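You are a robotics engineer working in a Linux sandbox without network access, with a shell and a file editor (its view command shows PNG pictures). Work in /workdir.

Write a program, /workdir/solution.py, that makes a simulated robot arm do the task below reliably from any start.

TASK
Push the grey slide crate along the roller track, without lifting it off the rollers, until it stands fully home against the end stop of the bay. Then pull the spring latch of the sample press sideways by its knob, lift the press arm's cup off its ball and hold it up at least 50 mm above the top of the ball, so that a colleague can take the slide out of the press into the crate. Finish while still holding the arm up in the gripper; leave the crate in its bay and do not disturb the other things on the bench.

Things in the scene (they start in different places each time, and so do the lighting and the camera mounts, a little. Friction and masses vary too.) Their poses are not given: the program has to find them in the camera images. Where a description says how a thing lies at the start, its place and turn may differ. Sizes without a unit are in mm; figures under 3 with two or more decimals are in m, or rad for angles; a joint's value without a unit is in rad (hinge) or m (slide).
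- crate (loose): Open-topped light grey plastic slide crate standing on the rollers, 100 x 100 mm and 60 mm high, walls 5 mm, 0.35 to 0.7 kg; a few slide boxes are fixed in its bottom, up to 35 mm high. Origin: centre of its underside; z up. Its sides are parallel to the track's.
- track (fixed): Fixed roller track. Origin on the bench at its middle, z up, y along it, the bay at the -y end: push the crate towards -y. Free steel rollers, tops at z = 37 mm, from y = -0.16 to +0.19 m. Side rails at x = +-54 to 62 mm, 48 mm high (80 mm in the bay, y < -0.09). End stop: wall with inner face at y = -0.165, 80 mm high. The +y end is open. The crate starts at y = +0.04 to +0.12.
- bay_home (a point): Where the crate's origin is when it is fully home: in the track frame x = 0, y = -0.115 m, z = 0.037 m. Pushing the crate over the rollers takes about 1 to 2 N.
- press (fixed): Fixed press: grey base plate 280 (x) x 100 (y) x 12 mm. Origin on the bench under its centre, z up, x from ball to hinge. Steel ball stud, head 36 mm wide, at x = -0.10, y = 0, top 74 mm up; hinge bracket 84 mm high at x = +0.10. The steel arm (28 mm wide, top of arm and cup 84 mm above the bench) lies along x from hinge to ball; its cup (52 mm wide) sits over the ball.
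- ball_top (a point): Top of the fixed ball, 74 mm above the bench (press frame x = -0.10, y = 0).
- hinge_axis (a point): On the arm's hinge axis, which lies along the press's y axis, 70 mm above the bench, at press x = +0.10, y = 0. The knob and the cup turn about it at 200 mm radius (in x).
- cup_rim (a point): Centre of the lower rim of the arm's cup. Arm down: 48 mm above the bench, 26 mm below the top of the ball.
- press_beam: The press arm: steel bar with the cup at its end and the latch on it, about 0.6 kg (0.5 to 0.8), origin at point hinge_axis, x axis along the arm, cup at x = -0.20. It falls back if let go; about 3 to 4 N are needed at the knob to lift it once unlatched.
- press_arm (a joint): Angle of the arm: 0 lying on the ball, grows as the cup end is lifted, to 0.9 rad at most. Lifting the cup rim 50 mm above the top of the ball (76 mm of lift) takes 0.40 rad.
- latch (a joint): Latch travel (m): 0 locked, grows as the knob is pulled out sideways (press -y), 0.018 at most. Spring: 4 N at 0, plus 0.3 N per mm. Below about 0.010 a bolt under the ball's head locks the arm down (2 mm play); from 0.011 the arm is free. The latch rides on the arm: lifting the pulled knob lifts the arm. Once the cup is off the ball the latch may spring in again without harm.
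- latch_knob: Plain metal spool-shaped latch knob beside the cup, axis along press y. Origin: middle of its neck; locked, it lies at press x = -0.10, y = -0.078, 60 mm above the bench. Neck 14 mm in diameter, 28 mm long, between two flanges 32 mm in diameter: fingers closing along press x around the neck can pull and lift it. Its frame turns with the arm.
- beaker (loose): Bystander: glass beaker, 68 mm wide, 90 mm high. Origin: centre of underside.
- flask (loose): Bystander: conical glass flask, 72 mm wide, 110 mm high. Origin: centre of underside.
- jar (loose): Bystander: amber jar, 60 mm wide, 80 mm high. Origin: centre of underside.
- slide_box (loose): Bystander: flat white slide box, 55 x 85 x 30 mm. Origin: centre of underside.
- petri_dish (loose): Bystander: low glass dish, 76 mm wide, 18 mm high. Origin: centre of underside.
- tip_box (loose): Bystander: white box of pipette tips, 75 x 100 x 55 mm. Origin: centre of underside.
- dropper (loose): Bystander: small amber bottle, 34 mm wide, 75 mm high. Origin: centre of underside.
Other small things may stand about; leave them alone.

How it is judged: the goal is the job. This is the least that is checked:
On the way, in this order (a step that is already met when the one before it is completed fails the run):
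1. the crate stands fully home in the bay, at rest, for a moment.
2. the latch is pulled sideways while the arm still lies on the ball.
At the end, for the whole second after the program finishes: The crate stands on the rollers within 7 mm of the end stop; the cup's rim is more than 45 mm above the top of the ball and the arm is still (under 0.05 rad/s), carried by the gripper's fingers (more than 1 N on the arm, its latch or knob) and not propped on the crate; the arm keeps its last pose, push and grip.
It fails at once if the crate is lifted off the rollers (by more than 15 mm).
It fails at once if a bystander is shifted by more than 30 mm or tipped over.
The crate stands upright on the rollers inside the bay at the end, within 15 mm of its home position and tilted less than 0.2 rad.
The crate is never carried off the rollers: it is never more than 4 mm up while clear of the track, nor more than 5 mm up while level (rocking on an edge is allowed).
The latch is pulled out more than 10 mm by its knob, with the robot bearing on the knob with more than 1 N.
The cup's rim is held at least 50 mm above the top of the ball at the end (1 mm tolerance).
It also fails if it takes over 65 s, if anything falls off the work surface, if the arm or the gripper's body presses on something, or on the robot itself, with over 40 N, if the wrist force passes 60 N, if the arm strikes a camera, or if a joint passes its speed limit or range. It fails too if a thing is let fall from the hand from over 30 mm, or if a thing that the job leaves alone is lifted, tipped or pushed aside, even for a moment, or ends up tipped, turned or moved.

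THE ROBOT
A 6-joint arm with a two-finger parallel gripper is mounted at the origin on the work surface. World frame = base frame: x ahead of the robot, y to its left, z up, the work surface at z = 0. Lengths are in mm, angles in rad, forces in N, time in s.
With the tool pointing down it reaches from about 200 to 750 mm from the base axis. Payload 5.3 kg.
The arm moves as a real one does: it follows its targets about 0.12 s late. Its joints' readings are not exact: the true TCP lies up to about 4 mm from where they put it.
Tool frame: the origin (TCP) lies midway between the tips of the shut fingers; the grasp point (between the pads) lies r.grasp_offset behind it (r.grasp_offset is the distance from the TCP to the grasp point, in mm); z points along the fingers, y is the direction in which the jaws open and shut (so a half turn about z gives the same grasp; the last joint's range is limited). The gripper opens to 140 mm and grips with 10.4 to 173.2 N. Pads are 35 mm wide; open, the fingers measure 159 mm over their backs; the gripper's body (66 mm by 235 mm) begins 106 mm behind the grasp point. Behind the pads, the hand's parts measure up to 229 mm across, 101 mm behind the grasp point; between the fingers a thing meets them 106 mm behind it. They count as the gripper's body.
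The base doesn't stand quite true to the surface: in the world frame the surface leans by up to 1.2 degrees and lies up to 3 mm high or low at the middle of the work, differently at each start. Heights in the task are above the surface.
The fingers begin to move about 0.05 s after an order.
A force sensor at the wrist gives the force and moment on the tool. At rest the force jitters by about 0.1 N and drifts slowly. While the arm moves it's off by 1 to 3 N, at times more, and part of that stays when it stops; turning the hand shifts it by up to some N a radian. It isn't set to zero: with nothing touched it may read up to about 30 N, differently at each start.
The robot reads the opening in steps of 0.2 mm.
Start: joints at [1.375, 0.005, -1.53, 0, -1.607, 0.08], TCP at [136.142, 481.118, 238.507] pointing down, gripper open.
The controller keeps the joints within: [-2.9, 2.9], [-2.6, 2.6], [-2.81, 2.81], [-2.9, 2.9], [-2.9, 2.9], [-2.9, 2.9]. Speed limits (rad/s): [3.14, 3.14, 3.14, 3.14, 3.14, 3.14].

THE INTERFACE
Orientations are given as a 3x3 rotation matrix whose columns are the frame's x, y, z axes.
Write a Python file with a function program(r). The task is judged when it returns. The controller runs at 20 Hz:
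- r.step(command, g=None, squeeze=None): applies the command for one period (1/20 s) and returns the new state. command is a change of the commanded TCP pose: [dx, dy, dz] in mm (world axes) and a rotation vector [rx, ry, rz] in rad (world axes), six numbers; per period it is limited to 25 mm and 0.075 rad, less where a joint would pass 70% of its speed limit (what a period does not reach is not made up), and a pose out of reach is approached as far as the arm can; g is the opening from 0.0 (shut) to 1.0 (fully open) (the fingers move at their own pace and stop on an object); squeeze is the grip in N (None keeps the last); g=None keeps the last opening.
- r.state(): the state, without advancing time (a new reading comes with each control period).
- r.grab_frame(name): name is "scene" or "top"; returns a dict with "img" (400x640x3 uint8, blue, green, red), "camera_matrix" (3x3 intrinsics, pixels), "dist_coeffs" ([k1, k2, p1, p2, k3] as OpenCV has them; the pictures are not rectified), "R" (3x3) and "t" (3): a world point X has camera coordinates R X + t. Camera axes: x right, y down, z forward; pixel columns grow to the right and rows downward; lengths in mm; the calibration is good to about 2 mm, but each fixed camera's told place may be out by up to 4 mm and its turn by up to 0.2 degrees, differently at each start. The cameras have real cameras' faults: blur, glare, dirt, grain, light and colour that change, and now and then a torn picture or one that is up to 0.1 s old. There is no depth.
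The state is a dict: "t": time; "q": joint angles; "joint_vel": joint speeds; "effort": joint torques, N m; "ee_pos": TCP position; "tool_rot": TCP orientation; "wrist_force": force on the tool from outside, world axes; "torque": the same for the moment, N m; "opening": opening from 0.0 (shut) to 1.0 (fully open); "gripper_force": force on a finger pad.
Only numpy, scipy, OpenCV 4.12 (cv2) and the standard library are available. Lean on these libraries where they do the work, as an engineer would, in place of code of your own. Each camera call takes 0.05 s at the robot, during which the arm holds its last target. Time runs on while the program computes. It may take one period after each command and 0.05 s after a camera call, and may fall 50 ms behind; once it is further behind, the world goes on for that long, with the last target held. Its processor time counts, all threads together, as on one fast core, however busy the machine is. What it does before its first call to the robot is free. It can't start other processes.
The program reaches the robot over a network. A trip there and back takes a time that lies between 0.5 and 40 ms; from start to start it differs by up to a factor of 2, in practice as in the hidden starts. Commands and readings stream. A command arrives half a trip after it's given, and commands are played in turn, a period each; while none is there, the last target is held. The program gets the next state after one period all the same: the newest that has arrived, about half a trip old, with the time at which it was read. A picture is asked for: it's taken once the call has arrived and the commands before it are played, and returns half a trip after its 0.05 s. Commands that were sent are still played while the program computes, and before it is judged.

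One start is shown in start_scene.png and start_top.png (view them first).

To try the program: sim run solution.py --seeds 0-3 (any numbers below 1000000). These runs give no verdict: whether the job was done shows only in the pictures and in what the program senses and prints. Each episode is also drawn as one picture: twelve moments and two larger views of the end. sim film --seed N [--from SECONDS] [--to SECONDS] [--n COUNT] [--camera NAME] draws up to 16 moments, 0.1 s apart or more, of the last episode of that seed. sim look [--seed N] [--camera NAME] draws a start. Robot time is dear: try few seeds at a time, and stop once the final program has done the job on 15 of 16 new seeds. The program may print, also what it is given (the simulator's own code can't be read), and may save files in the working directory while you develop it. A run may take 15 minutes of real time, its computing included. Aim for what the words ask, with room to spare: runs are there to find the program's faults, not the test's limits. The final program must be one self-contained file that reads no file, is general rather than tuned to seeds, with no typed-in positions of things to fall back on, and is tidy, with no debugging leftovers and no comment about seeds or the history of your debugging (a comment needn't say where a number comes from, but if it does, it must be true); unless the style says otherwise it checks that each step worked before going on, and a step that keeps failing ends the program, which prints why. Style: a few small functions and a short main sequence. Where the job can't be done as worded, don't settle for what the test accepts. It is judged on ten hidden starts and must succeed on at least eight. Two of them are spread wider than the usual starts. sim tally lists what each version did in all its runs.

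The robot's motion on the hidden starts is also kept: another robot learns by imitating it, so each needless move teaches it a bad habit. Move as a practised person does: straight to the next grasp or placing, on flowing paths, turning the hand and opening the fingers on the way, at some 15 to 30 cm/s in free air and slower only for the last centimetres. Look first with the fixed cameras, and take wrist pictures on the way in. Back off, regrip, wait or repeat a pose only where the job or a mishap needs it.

View /workdir/start_scene.png

View /workdir/start_top.png

```bash
cd /workdir; ls -la; sim --help; sim run --help; sim look --help; sim film --help; nproc; python3 -V
```

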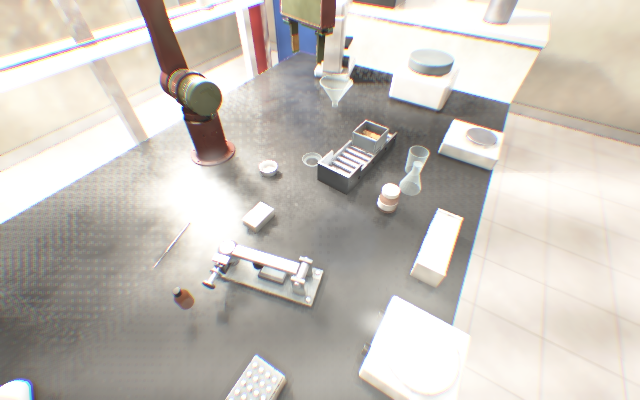

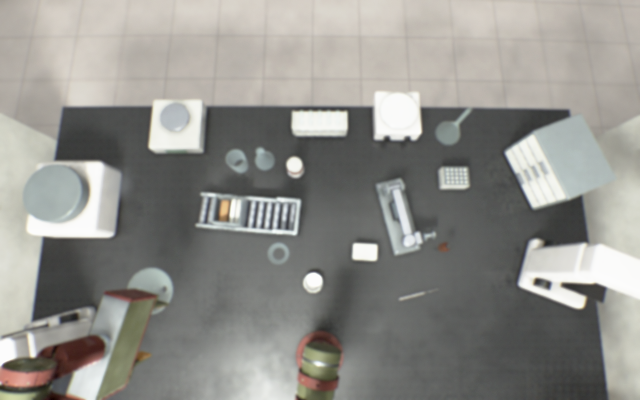

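```text
total 564
drwxr-xr-x  3 agent agent   4096 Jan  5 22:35 .
drwxr-xr-x 23 root  root    4096 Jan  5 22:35 ..
drwxr-xr-x  2 agent agent   4096 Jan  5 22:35 pics
-rw-r--r--  1 agent agent 288237 Jan  1  1970 start_scene.png
-rw-r--r--  1 agent agent 270444 Jan  1  1970 start_top.png
usage: sim [-h] {run,look,film,tally} ...

positional arguments:
  {run,look,film,tally}

options:
  -h, --help            show this help message and exit
usage: sim run [-h] [--seeds SEEDS] [--film] program

positional arguments:
  program

options:
  -h, --help     show this help message and exit
  --seeds SEEDS
  --film
usage: sim look [-h] [--seed SEED] [--camera CAMERA]

options:
  -h, --help       show this help message and exit
  --seed SEED
  --camera CAMERA
usage: sim film [-h] [--seed SEED] [--from START] [--to STOP] [--n N]
                [--camera CAMERA]

options:
  -h, --help       show this help message and exit
  --seed SEED
  --from START
  --to STOP
  --n N
  --camera CAMERA
4
Python 3.13.15
```

```bash
cd /workdir; mkdir -p data; cat > cap.py <<'E'
import pickle, numpy as np, hashlib, time
def program(r):
    s=r.state()
    fr={n:[r.grab_frame(n) for i in range(3)] for n in ("scene","top")}
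    h=hashlib.md5(np.array(fr['top'][0]['t']).tobytes()).hexdigest()[:6]
    pickle.dump((s,fr),open(f'data/{h}.pkl','wb'))
    print('ID',h, r.grasp_offset)
E
time sim run cap.py --seeds 0-11; ls data pics; sim tally
```

```text
seed 0: ran (1.65 s)
  peaks (forces smoothed over 0.04 s; joint_speed as a share of its limit): {'wrist_N': 0.05, 'joint_speed': 0.0}
  printed:
    ID b760ee 11.5
seed 1: ran (1.65 s)
  peaks (forces smoothed over 0.04 s; joint_speed as a share of its limit): {'wrist_N': 0.03, 'joint_speed': 0.0}
  printed:
    ID 352657 11.5
seed 2: ran (1.65 s)
  peaks (forces smoothed over 0.04 s; joint_speed as a share of its limit): {'wrist_N': 0.03, 'joint_speed': 0.0}
  printed:
    ID 201e19 11.5
seed 3: ran (1.68 s)
  peaks (forces smoothed over 0.04 s; joint_speed as a share of its limit): {'wrist_N': 0.04, 'joint_speed': 0.0}
  printed:
    ID 6d585a 11.5
seed 4: ran (1.64 s)
  peaks (forces smoothed over 0.04 s; joint_speed as a share of its limit): {'wrist_N': 0.12, 'joint_speed': 0.0}
  printed:
    ID e2f5a1 11.5
seed 5: ran (1.66 s)
  peaks (forces smoothed over 0.04 s; joint_speed as a share of its limit): {'wrist_N': 0.05, 'joint_speed': 0.0}
  printed:
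    ID f51c73 11.5
seed 6: ran (1.66 s)
  peaks (forces smoothed over 0.04 s; joint_speed as a share of its limit): {'wrist_N': 0.06, 'joint_speed': 0.0}
  printed:
    ID 63b1ba 11.5
seed 7: ran (1.67 s)
  peaks (forces smoothed over 0.04 s; joint_speed as a share of its limit): {'wrist_N': 0.06, 'joint_speed': 0.0}
  printed:
    ID 3882d2 11.5
seed 8: ran (1.64 s)
  peaks (forces smoothed over 0.04 s; joint_speed as a share of its limit): {'wrist_N': 0.04, 'joint_speed': 0.0}
  printed:
    ID 885633 11.5
seed 9: ran (1.67 s)
  peaks (forces smoothed over 0.04 s; joint_speed as a share of its limit): {'wrist_N': 0.03, 'joint_speed': 0.0}
  printed:
    ID 50b57e 11.5
seed 10: ran (1.67 s)
  peaks (forces smoothed over 0.04 s; joint_speed as a share of its limit): {'wrist_N': 0.04, 'joint_speed': 0.0}
  printed:
    ID a97b4e 11.5
seed 11: ran (1.65 s)
  peaks (forces smoothed over 0.04 s; joint_speed as a share of its limit): {'wrist_N': 0.06, 'joint_speed': 0.0}
  printed:
    ID 67893a 11.5
12 run
data:
201e19.pkl
352657.pkl
3882d2.pkl
50b57e.pkl
63b1ba.pkl
67893a.pkl
6d585a.pkl
885633.pkl
a97b4e.pkl
b760ee.pkl
e2f5a1.pkl
f51c73.pkl

pics:
version 1, cap.py: 12 runs, on seeds 0-11; peak wrist force 0 N, highest fall 0 mm, largest shift of a thing to be left alone 0 mm
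The program as it stands hasn't run.

real	0m14.014s
user	0m0.012s
sys	0m0.008s
```

```bash
cd /workdir; i=0; for h in b760ee 352657 201e19 6d585a e2f5a1 f51c73 63b1ba 3882d2 885633 50b57e a97b4e 67893a; do mv data/$h.pkl data/s$i.pkl; i=$((i+1)); done
cat > v.py <<'E'
import pickle,cv2,numpy as np
np.set_printoptions(precision=3,suppress=True)
D=[pickle.load(open(f'data/s{i}.pkl','rb')) for i in range(12)]
print(D[0][0])
for s,f in D[:3]:
  for n in f:
    c=f[n][0]; print(n,np.array(c['camera_matrix']),c['dist_coeffs'],np.array(c['R']),-np.array(c['R']).T@c['t'])
for n in('top','scene'):
    ims=[d[1][n][0]['img'] for d in D]
    cv2.imwrite(f'm_{n}.png',np.vstack([np.hstack(ims[i:i+3]) for i in range(0,12,3)]))
E
python3 v.py
```

View /workdir/m_top.png

View /workdir/m_scene.png

```text
{'t': 0.0, 'q': array([ 1.375,  0.006, -1.53 ,  0.   , -1.607,  0.08 ]), 'joint_vel': array([ 0.   , -0.   , -0.001, -0.   , -0.   , -0.   ]), 'effort': array([ -0.031, -32.904,  28.274,  -2.171,  -0.115,   0.005]), 'ee_pos': array([136.029, 480.882, 238.047]), 'tool_rot': array([[ 0.272,  0.962, -0.   ],
       [ 0.962, -0.272, -0.001],
       [-0.001, -0.   , -1.   ]]), 'wrist_force': array([  4.338,   8.261, -13.832]), 'torque': array([ 0.213, -0.264, -0.09 ]), 'gripper_force': 0.0, 'opening': 0.9999643620812544}
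scene [[275.222   0.    319.5  ]
 [  0.    275.222 199.5  ]
 [  0.      0.      1.   ]] [-0.003  0.001  0.     0.     0.   ] [[ 0.895  0.446  0.005]
 [ 0.331 -0.659 -0.675]
 [-0.298  0.606 -0.737]] [ 766.173 -549.294  697.692]
top [[335.143   0.    330.929]
 [  0.    335.143 207.214]
 [  0.      0.      1.   ]] [-0.03  0.    0.    0.    0.  ] [[-0.006 -1.    -0.009]
 [-0.984  0.007 -0.18 ]
 [ 0.18   0.008 -0.984]] [ 308.289  -54.4   1242.528]
scene [[275.222   0.    319.5  ]
 [  0.    275.222 199.5  ]
 [  0.      0.      1.   ]] [-0.003  0.001  0.     0.     0.   ] [[ 0.901  0.434 -0.01 ]
 [ 0.299 -0.636 -0.711]
 [-0.315  0.638 -0.703]] [ 778.815 -562.769  660.536]
top [[335.143   0.    330.929]
 [  0.    335.143 207.214]
 [  0.      0.      1.   ]] [-0.03  0.    0.    0.    0.  ] [[-0.02  -1.    -0.002]
 [-0.985  0.02  -0.172]
 [ 0.172 -0.002 -0.985]] [ 313.775  -29.364 1265.983]
scene [[275.222   0.    319.5  ]
 [  0.    275.222 199.5  ]
 [  0.      0.      1.   ]] [-0.003  0.001  0.     0.     0.   ] [[ 0.893  0.45  -0.008]
 [ 0.328 -0.663 -0.673]
 [-0.308  0.598 -0.74 ]] [ 783.458 -546.457  681.84 ]
top [[335.143   0.    330.929]
 [  0.    335.143 207.214]
 [  0.      0.      1.   ]] [-0.03  0.    0.    0.    0.  ] [[ 0.015 -1.     0.013]
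 [-0.982 -0.017 -0.187]
 [ 0.187 -0.011 -0.982]] [ 298.052  -30.392 1264.465]
```

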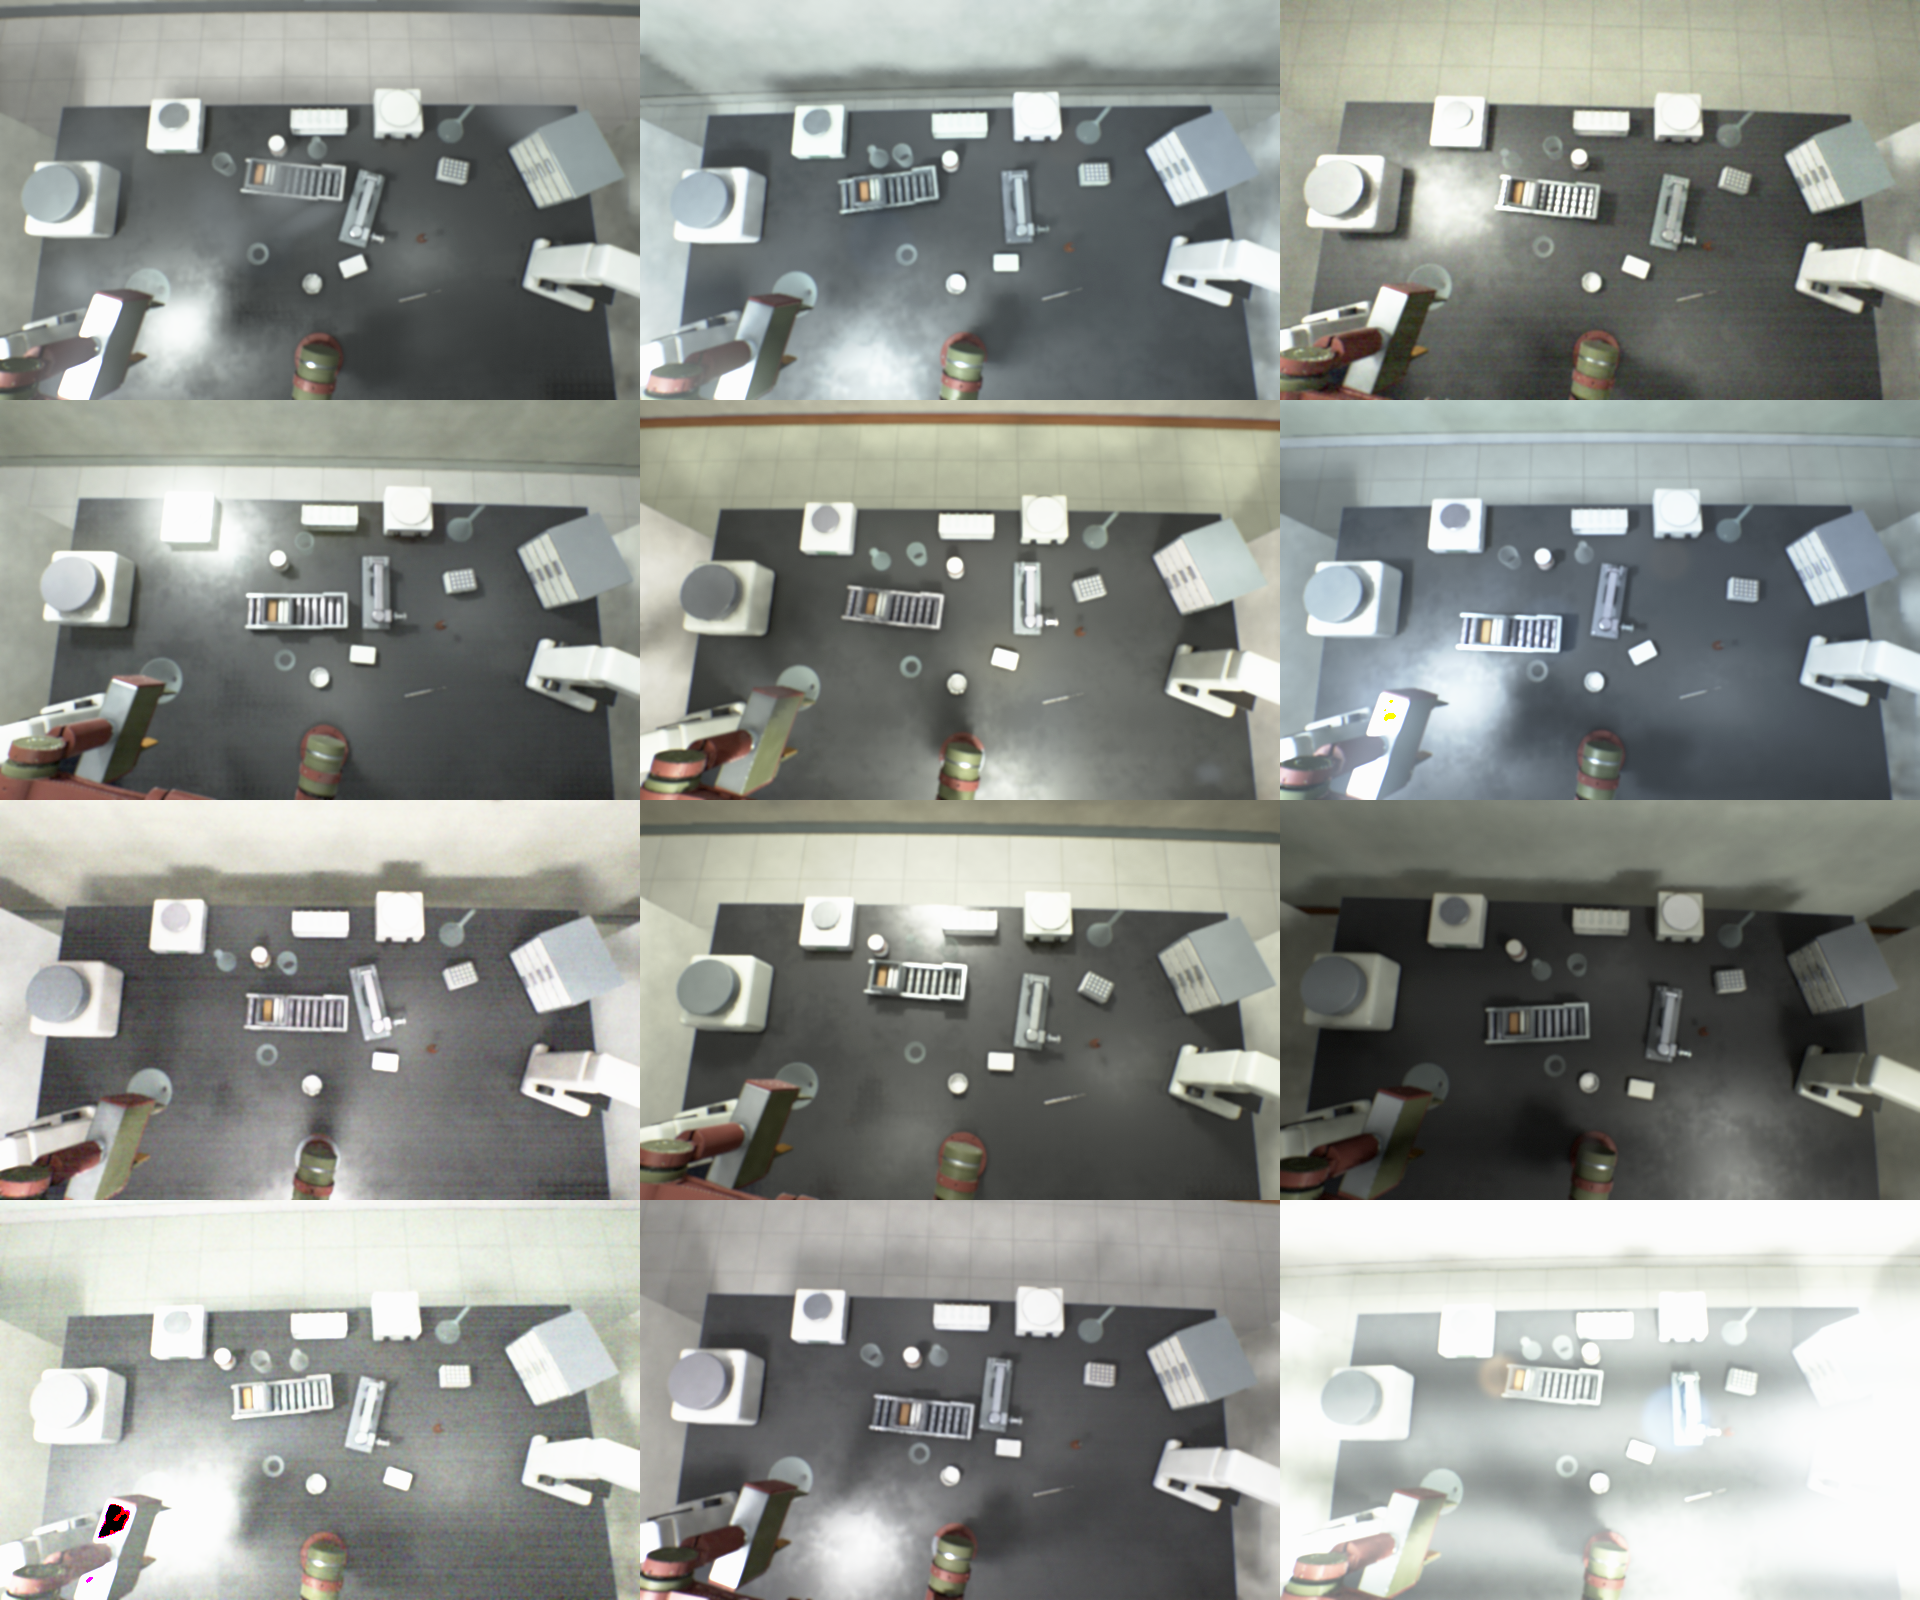

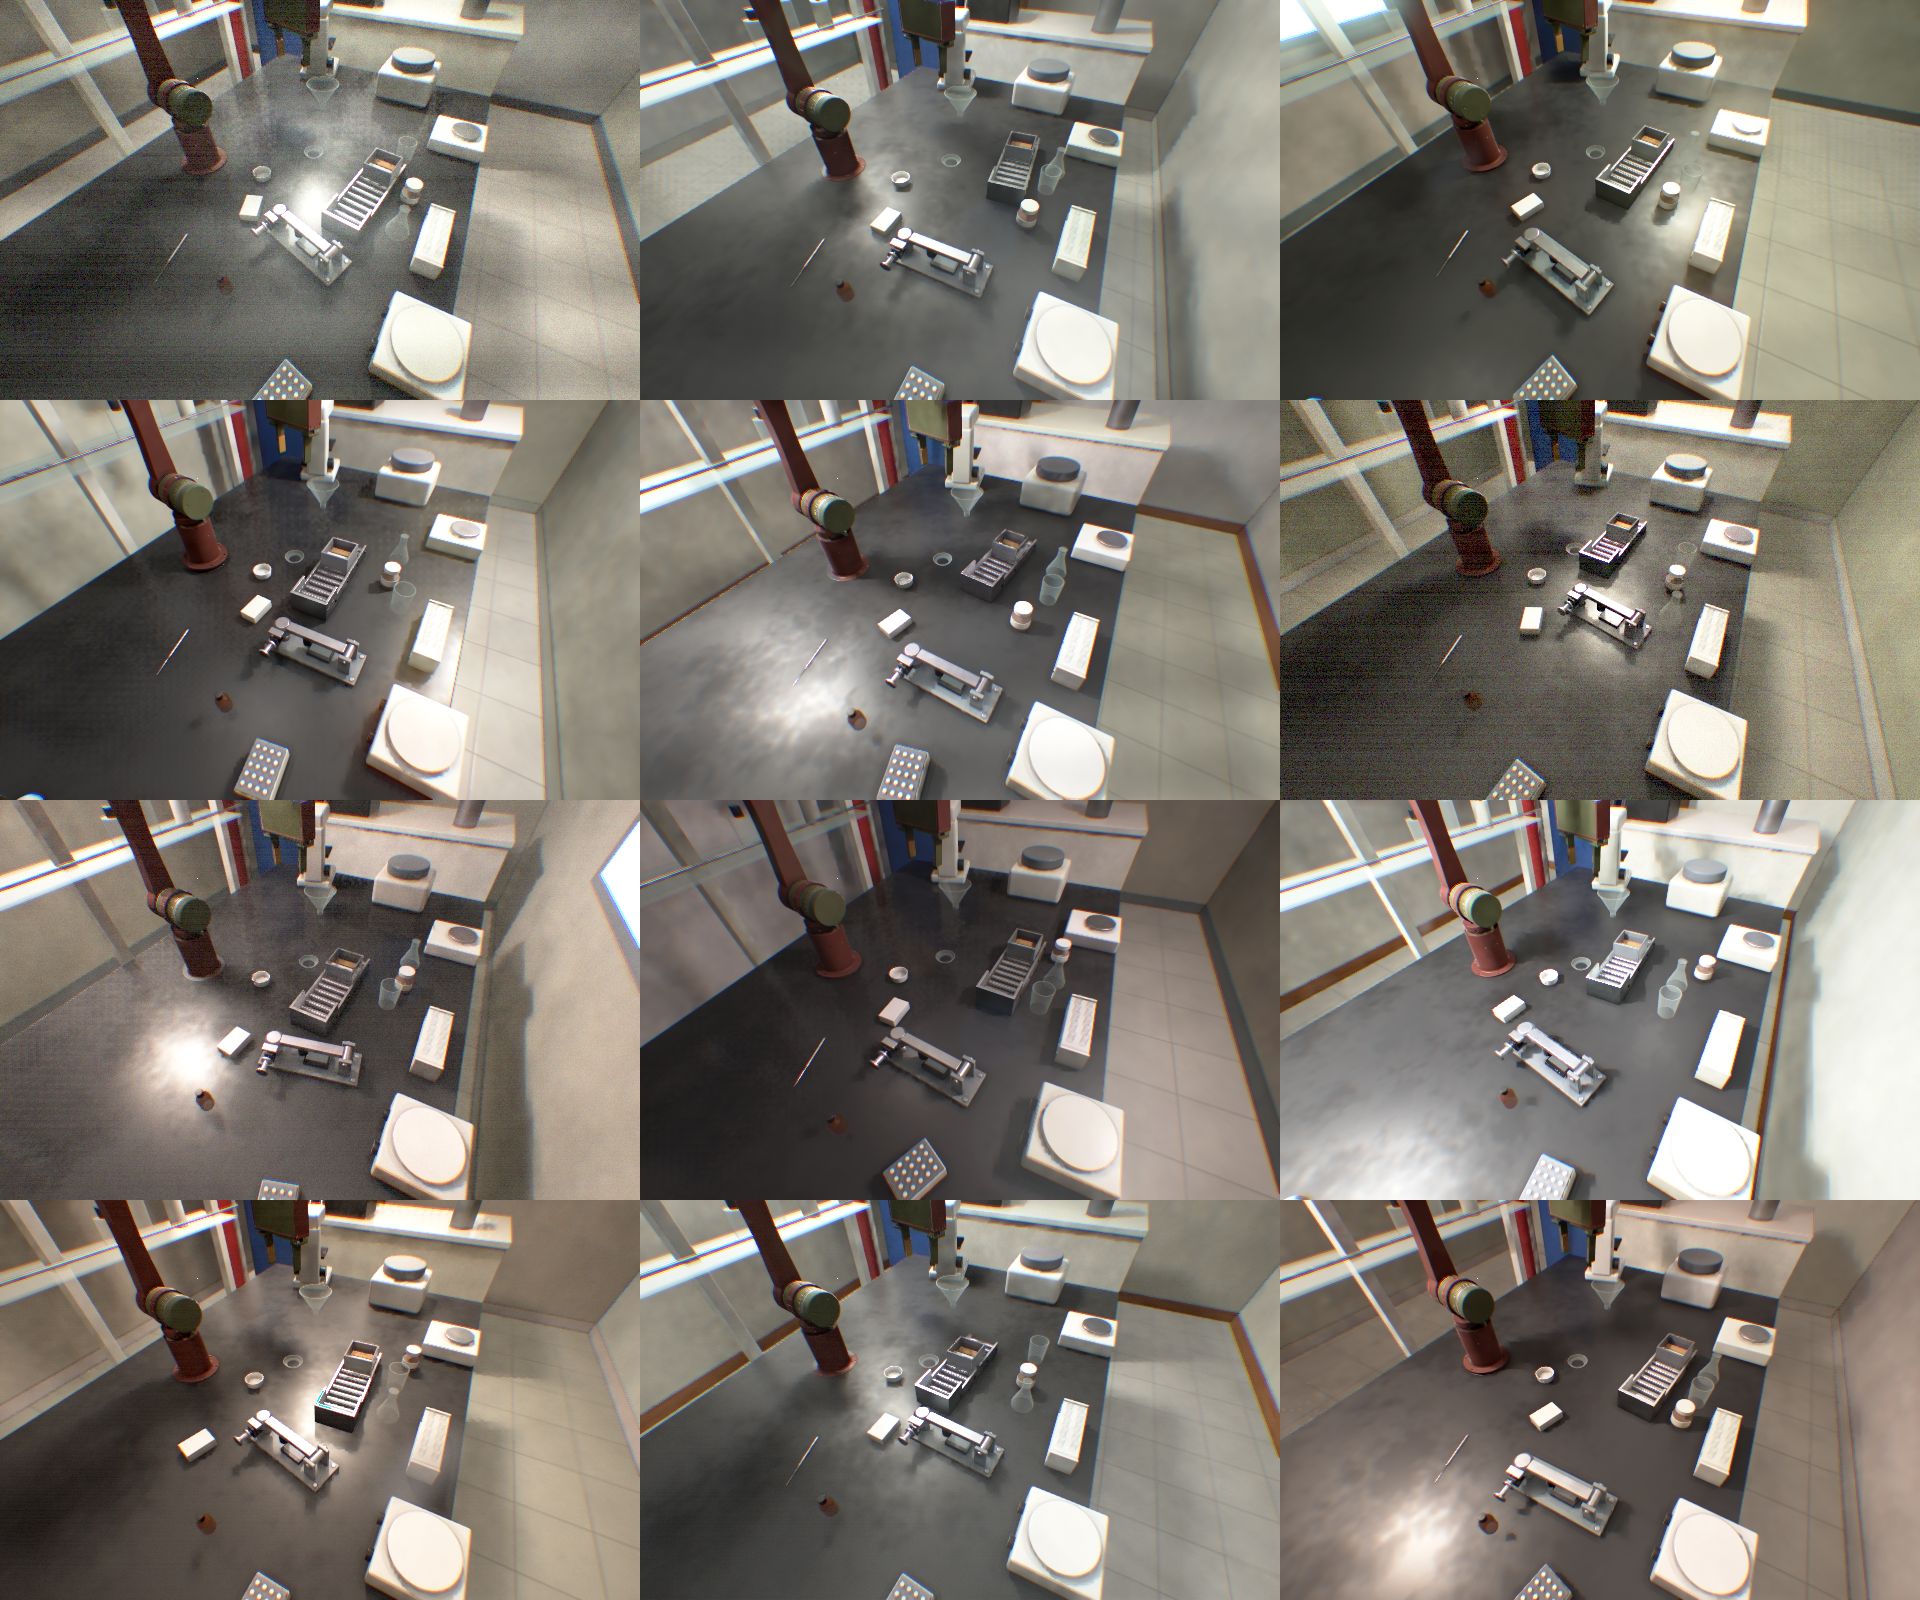

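```bash
cd /workdir; cat > v2.py <<'E'
import pickle,cv2,numpy as np
D=[pickle.load(open(f'data/s{i}.pkl','rb')) for i in range(12)]
def crop(i,n,x,y,w=140,h=100,k=6):
    im=np.mean([f['img'] for f in D[i][1][n]],0).astype(np.uint8)
    return cv2.resize(im[y-h//2:y+h//2,x-w//2:x+w//2],None,fx=k,fy=k,interpolation=cv2.INTER_CUBIC)
cv2.imwrite('z1.png',np.vstack([np.hstack([crop(4,'scene',305,280),crop(4,'top',390,198)]),np.hstack([crop(11,'scene',278,292),crop(2,'scene',280,270)]),np.hstack([crop(6,'scene',310,255),crop(6,'top',375,203)])]))
cv2.imwrite('z2.png',np.vstack([np.hstack([crop(4,'scene',360,165),crop(4,'top',255,208)]),np.hstack([crop(11,'scene',378,172),crop(10,'top',282,217)]),np.hstack([crop(3,'scene',330,175),crop(7,'top',277,180)])]))
E
python3 v2.py
```

View /workdir/z1.png

View /workdir/z2.png

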